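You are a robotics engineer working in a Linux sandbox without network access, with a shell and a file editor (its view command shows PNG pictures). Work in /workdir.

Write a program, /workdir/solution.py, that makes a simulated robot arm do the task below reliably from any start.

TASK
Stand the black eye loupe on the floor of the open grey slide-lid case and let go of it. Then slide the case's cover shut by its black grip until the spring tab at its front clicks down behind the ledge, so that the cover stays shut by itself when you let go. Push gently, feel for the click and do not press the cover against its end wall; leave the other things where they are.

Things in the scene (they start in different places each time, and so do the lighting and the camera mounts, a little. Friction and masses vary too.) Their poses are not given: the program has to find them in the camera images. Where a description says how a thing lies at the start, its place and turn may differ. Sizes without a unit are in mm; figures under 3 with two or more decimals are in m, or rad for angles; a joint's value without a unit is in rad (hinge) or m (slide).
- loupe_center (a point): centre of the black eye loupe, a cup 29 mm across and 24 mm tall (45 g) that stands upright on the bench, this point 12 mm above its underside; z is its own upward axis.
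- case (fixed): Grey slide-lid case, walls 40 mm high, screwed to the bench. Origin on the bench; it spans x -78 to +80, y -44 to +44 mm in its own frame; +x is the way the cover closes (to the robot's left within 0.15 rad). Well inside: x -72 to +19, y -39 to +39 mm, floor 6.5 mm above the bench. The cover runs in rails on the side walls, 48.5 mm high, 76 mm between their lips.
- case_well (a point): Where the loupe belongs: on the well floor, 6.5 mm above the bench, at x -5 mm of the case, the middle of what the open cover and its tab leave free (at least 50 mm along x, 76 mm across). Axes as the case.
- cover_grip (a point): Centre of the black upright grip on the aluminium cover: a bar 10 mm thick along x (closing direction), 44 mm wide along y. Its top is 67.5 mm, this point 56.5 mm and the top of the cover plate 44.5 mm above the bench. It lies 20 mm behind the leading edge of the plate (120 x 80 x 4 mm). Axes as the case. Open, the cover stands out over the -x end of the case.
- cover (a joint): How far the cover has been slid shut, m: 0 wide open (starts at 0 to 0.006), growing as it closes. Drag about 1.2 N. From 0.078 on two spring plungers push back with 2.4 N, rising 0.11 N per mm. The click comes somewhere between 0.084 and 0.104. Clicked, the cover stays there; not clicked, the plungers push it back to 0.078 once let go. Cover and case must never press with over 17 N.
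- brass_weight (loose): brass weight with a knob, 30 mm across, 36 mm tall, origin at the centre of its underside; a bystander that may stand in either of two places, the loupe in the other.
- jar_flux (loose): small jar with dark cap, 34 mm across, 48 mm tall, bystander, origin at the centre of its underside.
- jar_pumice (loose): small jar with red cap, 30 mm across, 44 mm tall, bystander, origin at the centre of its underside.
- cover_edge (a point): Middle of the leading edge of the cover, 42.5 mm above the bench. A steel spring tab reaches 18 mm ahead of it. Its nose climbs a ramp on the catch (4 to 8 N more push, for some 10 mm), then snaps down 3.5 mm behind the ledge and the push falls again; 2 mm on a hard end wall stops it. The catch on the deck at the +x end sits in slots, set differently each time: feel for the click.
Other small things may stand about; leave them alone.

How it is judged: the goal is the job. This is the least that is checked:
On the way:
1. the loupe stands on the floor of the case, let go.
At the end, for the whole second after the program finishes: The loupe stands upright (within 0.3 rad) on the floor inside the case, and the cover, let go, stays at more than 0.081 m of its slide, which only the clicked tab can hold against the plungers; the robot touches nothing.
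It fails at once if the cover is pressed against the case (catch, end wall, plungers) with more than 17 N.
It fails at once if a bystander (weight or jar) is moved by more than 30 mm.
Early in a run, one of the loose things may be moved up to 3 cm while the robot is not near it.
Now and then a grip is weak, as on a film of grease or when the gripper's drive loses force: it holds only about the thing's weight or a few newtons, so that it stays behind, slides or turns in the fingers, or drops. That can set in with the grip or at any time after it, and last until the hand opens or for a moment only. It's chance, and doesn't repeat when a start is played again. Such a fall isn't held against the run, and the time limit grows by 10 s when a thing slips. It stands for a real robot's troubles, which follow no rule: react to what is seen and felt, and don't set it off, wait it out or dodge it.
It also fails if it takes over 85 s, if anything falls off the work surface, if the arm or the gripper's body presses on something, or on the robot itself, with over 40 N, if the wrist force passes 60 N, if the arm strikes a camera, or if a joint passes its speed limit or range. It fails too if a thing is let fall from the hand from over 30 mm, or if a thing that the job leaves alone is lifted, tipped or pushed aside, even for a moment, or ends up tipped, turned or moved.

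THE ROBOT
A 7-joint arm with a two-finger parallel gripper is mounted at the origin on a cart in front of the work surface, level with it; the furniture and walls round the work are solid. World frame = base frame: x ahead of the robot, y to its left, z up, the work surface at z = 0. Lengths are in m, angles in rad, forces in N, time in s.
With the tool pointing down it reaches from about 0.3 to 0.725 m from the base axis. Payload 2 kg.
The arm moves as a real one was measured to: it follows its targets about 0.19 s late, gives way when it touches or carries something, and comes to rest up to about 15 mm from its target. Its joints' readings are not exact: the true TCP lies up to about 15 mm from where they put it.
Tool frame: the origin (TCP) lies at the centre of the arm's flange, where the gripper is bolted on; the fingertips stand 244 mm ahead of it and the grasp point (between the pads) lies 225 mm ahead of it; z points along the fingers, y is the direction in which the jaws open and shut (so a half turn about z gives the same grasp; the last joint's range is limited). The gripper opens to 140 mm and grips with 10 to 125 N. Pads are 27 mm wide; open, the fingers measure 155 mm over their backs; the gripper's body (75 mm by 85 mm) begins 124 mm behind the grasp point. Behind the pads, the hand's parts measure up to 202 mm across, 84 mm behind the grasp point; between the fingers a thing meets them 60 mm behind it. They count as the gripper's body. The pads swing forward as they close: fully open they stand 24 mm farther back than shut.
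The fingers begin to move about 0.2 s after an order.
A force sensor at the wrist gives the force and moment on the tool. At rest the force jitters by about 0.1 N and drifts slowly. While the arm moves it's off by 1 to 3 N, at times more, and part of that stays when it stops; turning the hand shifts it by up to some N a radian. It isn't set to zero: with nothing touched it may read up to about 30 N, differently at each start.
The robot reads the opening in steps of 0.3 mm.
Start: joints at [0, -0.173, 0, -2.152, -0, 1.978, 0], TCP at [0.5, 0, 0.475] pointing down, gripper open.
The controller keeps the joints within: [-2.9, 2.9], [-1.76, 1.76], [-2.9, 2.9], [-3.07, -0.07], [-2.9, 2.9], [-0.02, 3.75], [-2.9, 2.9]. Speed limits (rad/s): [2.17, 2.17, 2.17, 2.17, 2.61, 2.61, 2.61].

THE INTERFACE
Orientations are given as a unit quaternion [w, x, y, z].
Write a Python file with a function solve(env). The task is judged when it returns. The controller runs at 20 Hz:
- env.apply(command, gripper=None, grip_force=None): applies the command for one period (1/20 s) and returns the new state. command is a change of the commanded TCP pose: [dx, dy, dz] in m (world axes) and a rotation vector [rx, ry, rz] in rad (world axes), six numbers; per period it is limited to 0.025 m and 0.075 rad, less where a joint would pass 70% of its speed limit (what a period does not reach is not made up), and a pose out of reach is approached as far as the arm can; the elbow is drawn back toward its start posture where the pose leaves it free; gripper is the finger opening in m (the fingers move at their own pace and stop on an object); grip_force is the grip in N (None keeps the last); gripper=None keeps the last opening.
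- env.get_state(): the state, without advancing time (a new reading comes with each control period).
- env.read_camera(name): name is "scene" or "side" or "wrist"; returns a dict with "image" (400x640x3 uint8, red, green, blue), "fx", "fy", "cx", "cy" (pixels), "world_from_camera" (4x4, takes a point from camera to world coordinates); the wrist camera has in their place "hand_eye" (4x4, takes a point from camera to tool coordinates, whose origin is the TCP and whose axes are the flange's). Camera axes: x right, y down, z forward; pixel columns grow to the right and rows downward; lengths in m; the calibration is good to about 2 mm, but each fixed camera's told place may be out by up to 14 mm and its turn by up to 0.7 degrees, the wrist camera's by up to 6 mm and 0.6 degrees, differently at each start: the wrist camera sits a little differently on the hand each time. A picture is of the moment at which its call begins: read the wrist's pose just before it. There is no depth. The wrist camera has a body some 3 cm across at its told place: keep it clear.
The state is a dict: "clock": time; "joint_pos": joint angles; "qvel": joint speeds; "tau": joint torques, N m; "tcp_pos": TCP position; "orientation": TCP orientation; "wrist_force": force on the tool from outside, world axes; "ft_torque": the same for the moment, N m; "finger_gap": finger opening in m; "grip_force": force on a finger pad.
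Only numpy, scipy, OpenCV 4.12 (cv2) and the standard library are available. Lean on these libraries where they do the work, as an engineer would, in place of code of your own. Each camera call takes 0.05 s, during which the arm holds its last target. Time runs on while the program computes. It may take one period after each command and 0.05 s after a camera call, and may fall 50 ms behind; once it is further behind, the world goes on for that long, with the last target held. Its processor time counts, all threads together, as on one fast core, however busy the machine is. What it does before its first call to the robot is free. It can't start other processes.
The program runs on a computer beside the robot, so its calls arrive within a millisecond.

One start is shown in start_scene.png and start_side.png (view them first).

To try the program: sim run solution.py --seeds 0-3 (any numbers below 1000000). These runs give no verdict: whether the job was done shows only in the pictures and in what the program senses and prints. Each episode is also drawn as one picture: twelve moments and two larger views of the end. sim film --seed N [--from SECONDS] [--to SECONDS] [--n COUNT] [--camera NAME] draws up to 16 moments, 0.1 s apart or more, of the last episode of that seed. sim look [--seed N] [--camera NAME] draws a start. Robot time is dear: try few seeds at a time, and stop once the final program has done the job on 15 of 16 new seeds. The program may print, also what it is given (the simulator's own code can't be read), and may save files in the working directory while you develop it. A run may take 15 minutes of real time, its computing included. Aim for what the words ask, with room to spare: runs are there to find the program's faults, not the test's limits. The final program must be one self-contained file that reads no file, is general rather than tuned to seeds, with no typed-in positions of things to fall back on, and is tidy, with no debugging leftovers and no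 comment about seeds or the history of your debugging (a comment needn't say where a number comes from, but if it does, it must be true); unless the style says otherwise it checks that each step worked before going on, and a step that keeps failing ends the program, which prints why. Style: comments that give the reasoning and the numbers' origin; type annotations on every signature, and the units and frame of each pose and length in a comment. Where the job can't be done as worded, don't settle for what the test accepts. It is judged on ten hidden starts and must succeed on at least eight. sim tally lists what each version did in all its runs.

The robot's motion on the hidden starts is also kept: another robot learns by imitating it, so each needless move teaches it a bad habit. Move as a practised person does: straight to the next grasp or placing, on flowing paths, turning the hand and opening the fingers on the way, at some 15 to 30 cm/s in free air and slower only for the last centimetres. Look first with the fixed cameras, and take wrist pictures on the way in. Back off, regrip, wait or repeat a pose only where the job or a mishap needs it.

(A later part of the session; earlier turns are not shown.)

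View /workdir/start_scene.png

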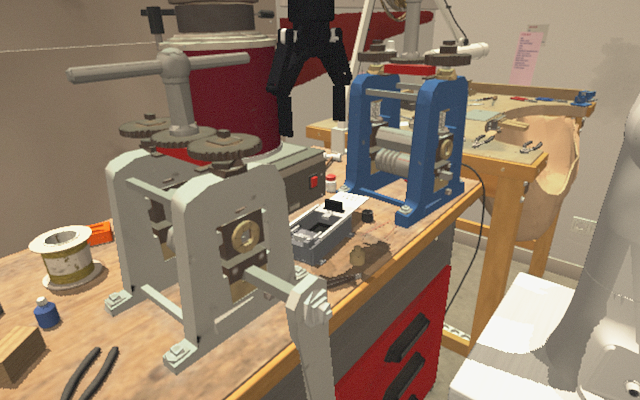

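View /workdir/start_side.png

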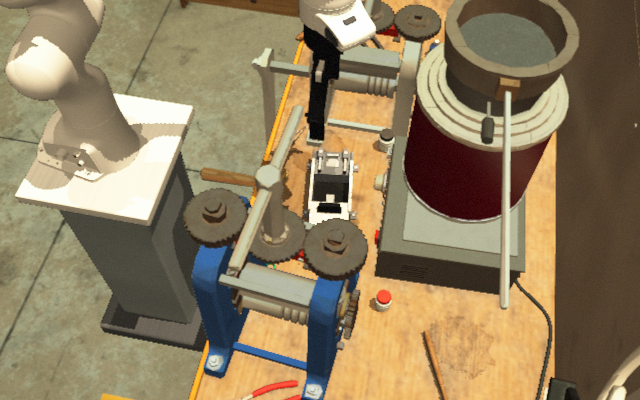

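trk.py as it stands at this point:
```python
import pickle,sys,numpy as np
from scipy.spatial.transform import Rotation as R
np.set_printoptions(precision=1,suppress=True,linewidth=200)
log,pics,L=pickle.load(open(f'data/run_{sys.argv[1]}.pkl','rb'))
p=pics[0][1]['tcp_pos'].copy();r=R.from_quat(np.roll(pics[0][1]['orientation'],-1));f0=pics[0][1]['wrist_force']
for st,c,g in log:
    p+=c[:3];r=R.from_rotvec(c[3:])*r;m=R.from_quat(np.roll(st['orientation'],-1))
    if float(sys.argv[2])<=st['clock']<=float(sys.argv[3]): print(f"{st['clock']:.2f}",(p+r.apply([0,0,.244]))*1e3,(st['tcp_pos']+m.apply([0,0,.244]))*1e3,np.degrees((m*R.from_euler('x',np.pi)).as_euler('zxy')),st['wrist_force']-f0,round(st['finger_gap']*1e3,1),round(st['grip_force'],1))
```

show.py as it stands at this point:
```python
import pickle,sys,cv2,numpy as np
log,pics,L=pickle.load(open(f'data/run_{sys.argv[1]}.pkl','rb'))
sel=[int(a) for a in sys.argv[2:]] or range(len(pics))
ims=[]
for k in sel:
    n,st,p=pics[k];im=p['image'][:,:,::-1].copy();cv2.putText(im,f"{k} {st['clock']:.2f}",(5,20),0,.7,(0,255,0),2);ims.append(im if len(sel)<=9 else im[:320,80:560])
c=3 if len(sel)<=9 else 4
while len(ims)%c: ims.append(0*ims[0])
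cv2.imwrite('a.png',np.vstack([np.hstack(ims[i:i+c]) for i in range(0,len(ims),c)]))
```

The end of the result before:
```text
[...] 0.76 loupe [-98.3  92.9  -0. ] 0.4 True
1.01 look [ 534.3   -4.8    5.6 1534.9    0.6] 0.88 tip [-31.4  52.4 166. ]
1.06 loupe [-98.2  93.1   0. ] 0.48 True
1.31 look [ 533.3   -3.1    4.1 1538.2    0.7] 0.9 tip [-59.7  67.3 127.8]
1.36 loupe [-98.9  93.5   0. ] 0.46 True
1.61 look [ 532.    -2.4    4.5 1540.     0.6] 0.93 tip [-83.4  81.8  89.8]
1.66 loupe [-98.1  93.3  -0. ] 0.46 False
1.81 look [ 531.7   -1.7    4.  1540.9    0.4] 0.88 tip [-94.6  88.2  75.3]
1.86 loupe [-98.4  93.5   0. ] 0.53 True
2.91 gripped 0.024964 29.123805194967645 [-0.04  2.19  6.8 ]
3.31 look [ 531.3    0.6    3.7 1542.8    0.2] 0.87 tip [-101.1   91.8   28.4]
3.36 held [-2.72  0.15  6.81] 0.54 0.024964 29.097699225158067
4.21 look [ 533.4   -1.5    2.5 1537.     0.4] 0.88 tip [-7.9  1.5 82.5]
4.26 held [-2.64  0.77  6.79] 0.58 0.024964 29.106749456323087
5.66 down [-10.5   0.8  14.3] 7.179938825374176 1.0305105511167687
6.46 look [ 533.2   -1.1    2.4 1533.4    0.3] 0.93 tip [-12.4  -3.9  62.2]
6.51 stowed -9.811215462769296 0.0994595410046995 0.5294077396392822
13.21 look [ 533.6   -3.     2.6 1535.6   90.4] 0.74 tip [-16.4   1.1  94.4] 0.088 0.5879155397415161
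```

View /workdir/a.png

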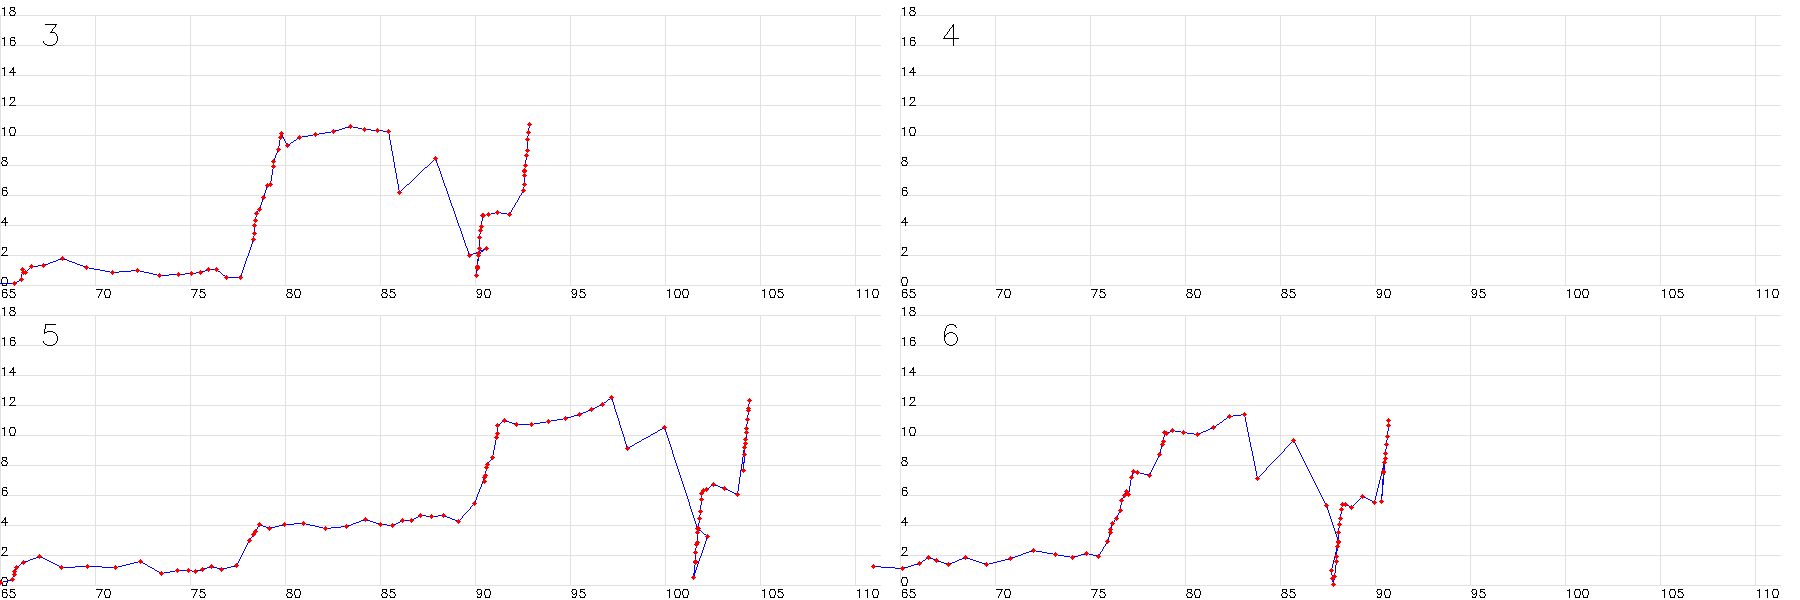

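```bash
cd /workdir; python3 trk.py 4 1.9 3.3; python3 show.py 4 0 5 6 7
```

View /workdir/pics/film_14_4.png

```text
1.90 [458.   90.7  30.9] [460.7  85.6  62.3] [-56.7   9.4   0.3] [0.9 1.7 1.7] 44.9 0.0
1.95 [457.4  90.7  25.1] [460.5  86.1  56.7] [-56.9   9.4   0.2] [-0.1  1.3  2.1] 44.9 0.0
2.00 [457.3  90.4  20.8] [459.7  86.7  50. ] [-57.    9.5   0.2] [0.6 1.  1.6] 44.9 0.0
2.05 [457.7  89.9  18.1] [458.4  87.3  42.7] [-57.1   9.5   0.3] [0.  2.3 0.8] 44.9 0.0
2.10 [458.7  89.4  17.2] [457.   87.7  35.5] [-57.1   9.5   0.4] [-0.5  1.1  0.4] 44.9 0.0
2.15 [459.8  89.   17.7] [455.7  87.9  29.1] [-57.1   9.5   0.5] [-1.   3.1 -0.5] 44.9 0.0
2.20 [460.6  88.8  19.5] [454.8  87.7  23.9] [-57.1   9.4   0.7] [-0.2  1.9 -0.4] 44.9 0.0
2.25 [459.1  88.8  21.9] [454.3  87.3  20.2] [-57.1   9.4   0.9] [-0.   1.5 -1. ] 44.9 0.0
2.30 [459.2  89.2  22.4] [453.8  86.6  17.9] [-57.1   9.4   1. ] [-0.2  1.9 -1.1] 44.9 0.0
2.35 [459.9  89.8  22.1] [453.4  86.   17.1] [-57.2   9.4   1.1] [ 0.2  1.4 -0.7] 44.9 0.0
2.40 [460.5  90.3  21.5] [453.8  85.6  17.3] [-57.2   9.4   1. ] [ 0.   1.1 -0.2] 44.9 0.0
2.45 [460.5  90.8  21. ] [454.5  85.5  17.7] [-57.2   9.4   0.9] [0.1 1.1 0.6] 44.9 0.0
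2.50 [460.2  91.   20.7] [455.3  85.7  18.2] [-57.2   9.4   0.9] [0.4 1.  0.1] 44.9 0.0
2.55 [459.7  91.   20.3] [456.   86.   18.6] [-57.2   9.4   0.8] [-0.   1.5  0.1] 35.1 0.0
2.60 [459.4  90.7  19.9] [456.6  86.5  19. ] [-57.1   9.4   0.8] [-2.5 -0.8  5.2] 24.0 31.6
2.65 [455.8  90.3  23.6] [457.   86.9  19.3] [-57.1   9.4   0.7] [0.5 1.8 0.2] 23.7 29.1
2.70 [455.2  90.1  28.6] [456.9  87.1  19.3] [-57.1   9.4   0.7] [-0.5  1.5 -0.5] 23.7 29.1
2.75 [455.3  89.9  34.9] [456.9  87.3  19.4] [-57.1   9.4   0.7] [-0.4  1.9 -0.3] 23.7 29.1
2.80 [455.3  89.7  42. ] [457.3  87.4  20. ] [-57.1   9.4   0.6] [-1.3  1.4 -0.2] 23.7 29.9
2.85 [455.   89.6  49.8] [458.3  87.4  21.5] [-57.1   9.4   0.5] [-0.3  2.1 -0.4] 25.3 10.0
2.90 [454.1  89.6  58.1] [459.7  87.3  24.2] [-57.1   9.4   0.2] [0.5 2.1 0.6] 25.3 2.5
2.95 [452.8  89.6  66.3] [460.1  87.4  28.2] [-57.1   9.5   0.1] [-0.6  2.7  1.3] 12.0 2.0
3.05 [452.4  89.2  79.1] [460.   88.3  40.8] [-57.    9.9   0. ] [-0.1  1.  -1.8] 0.0 0.0
```

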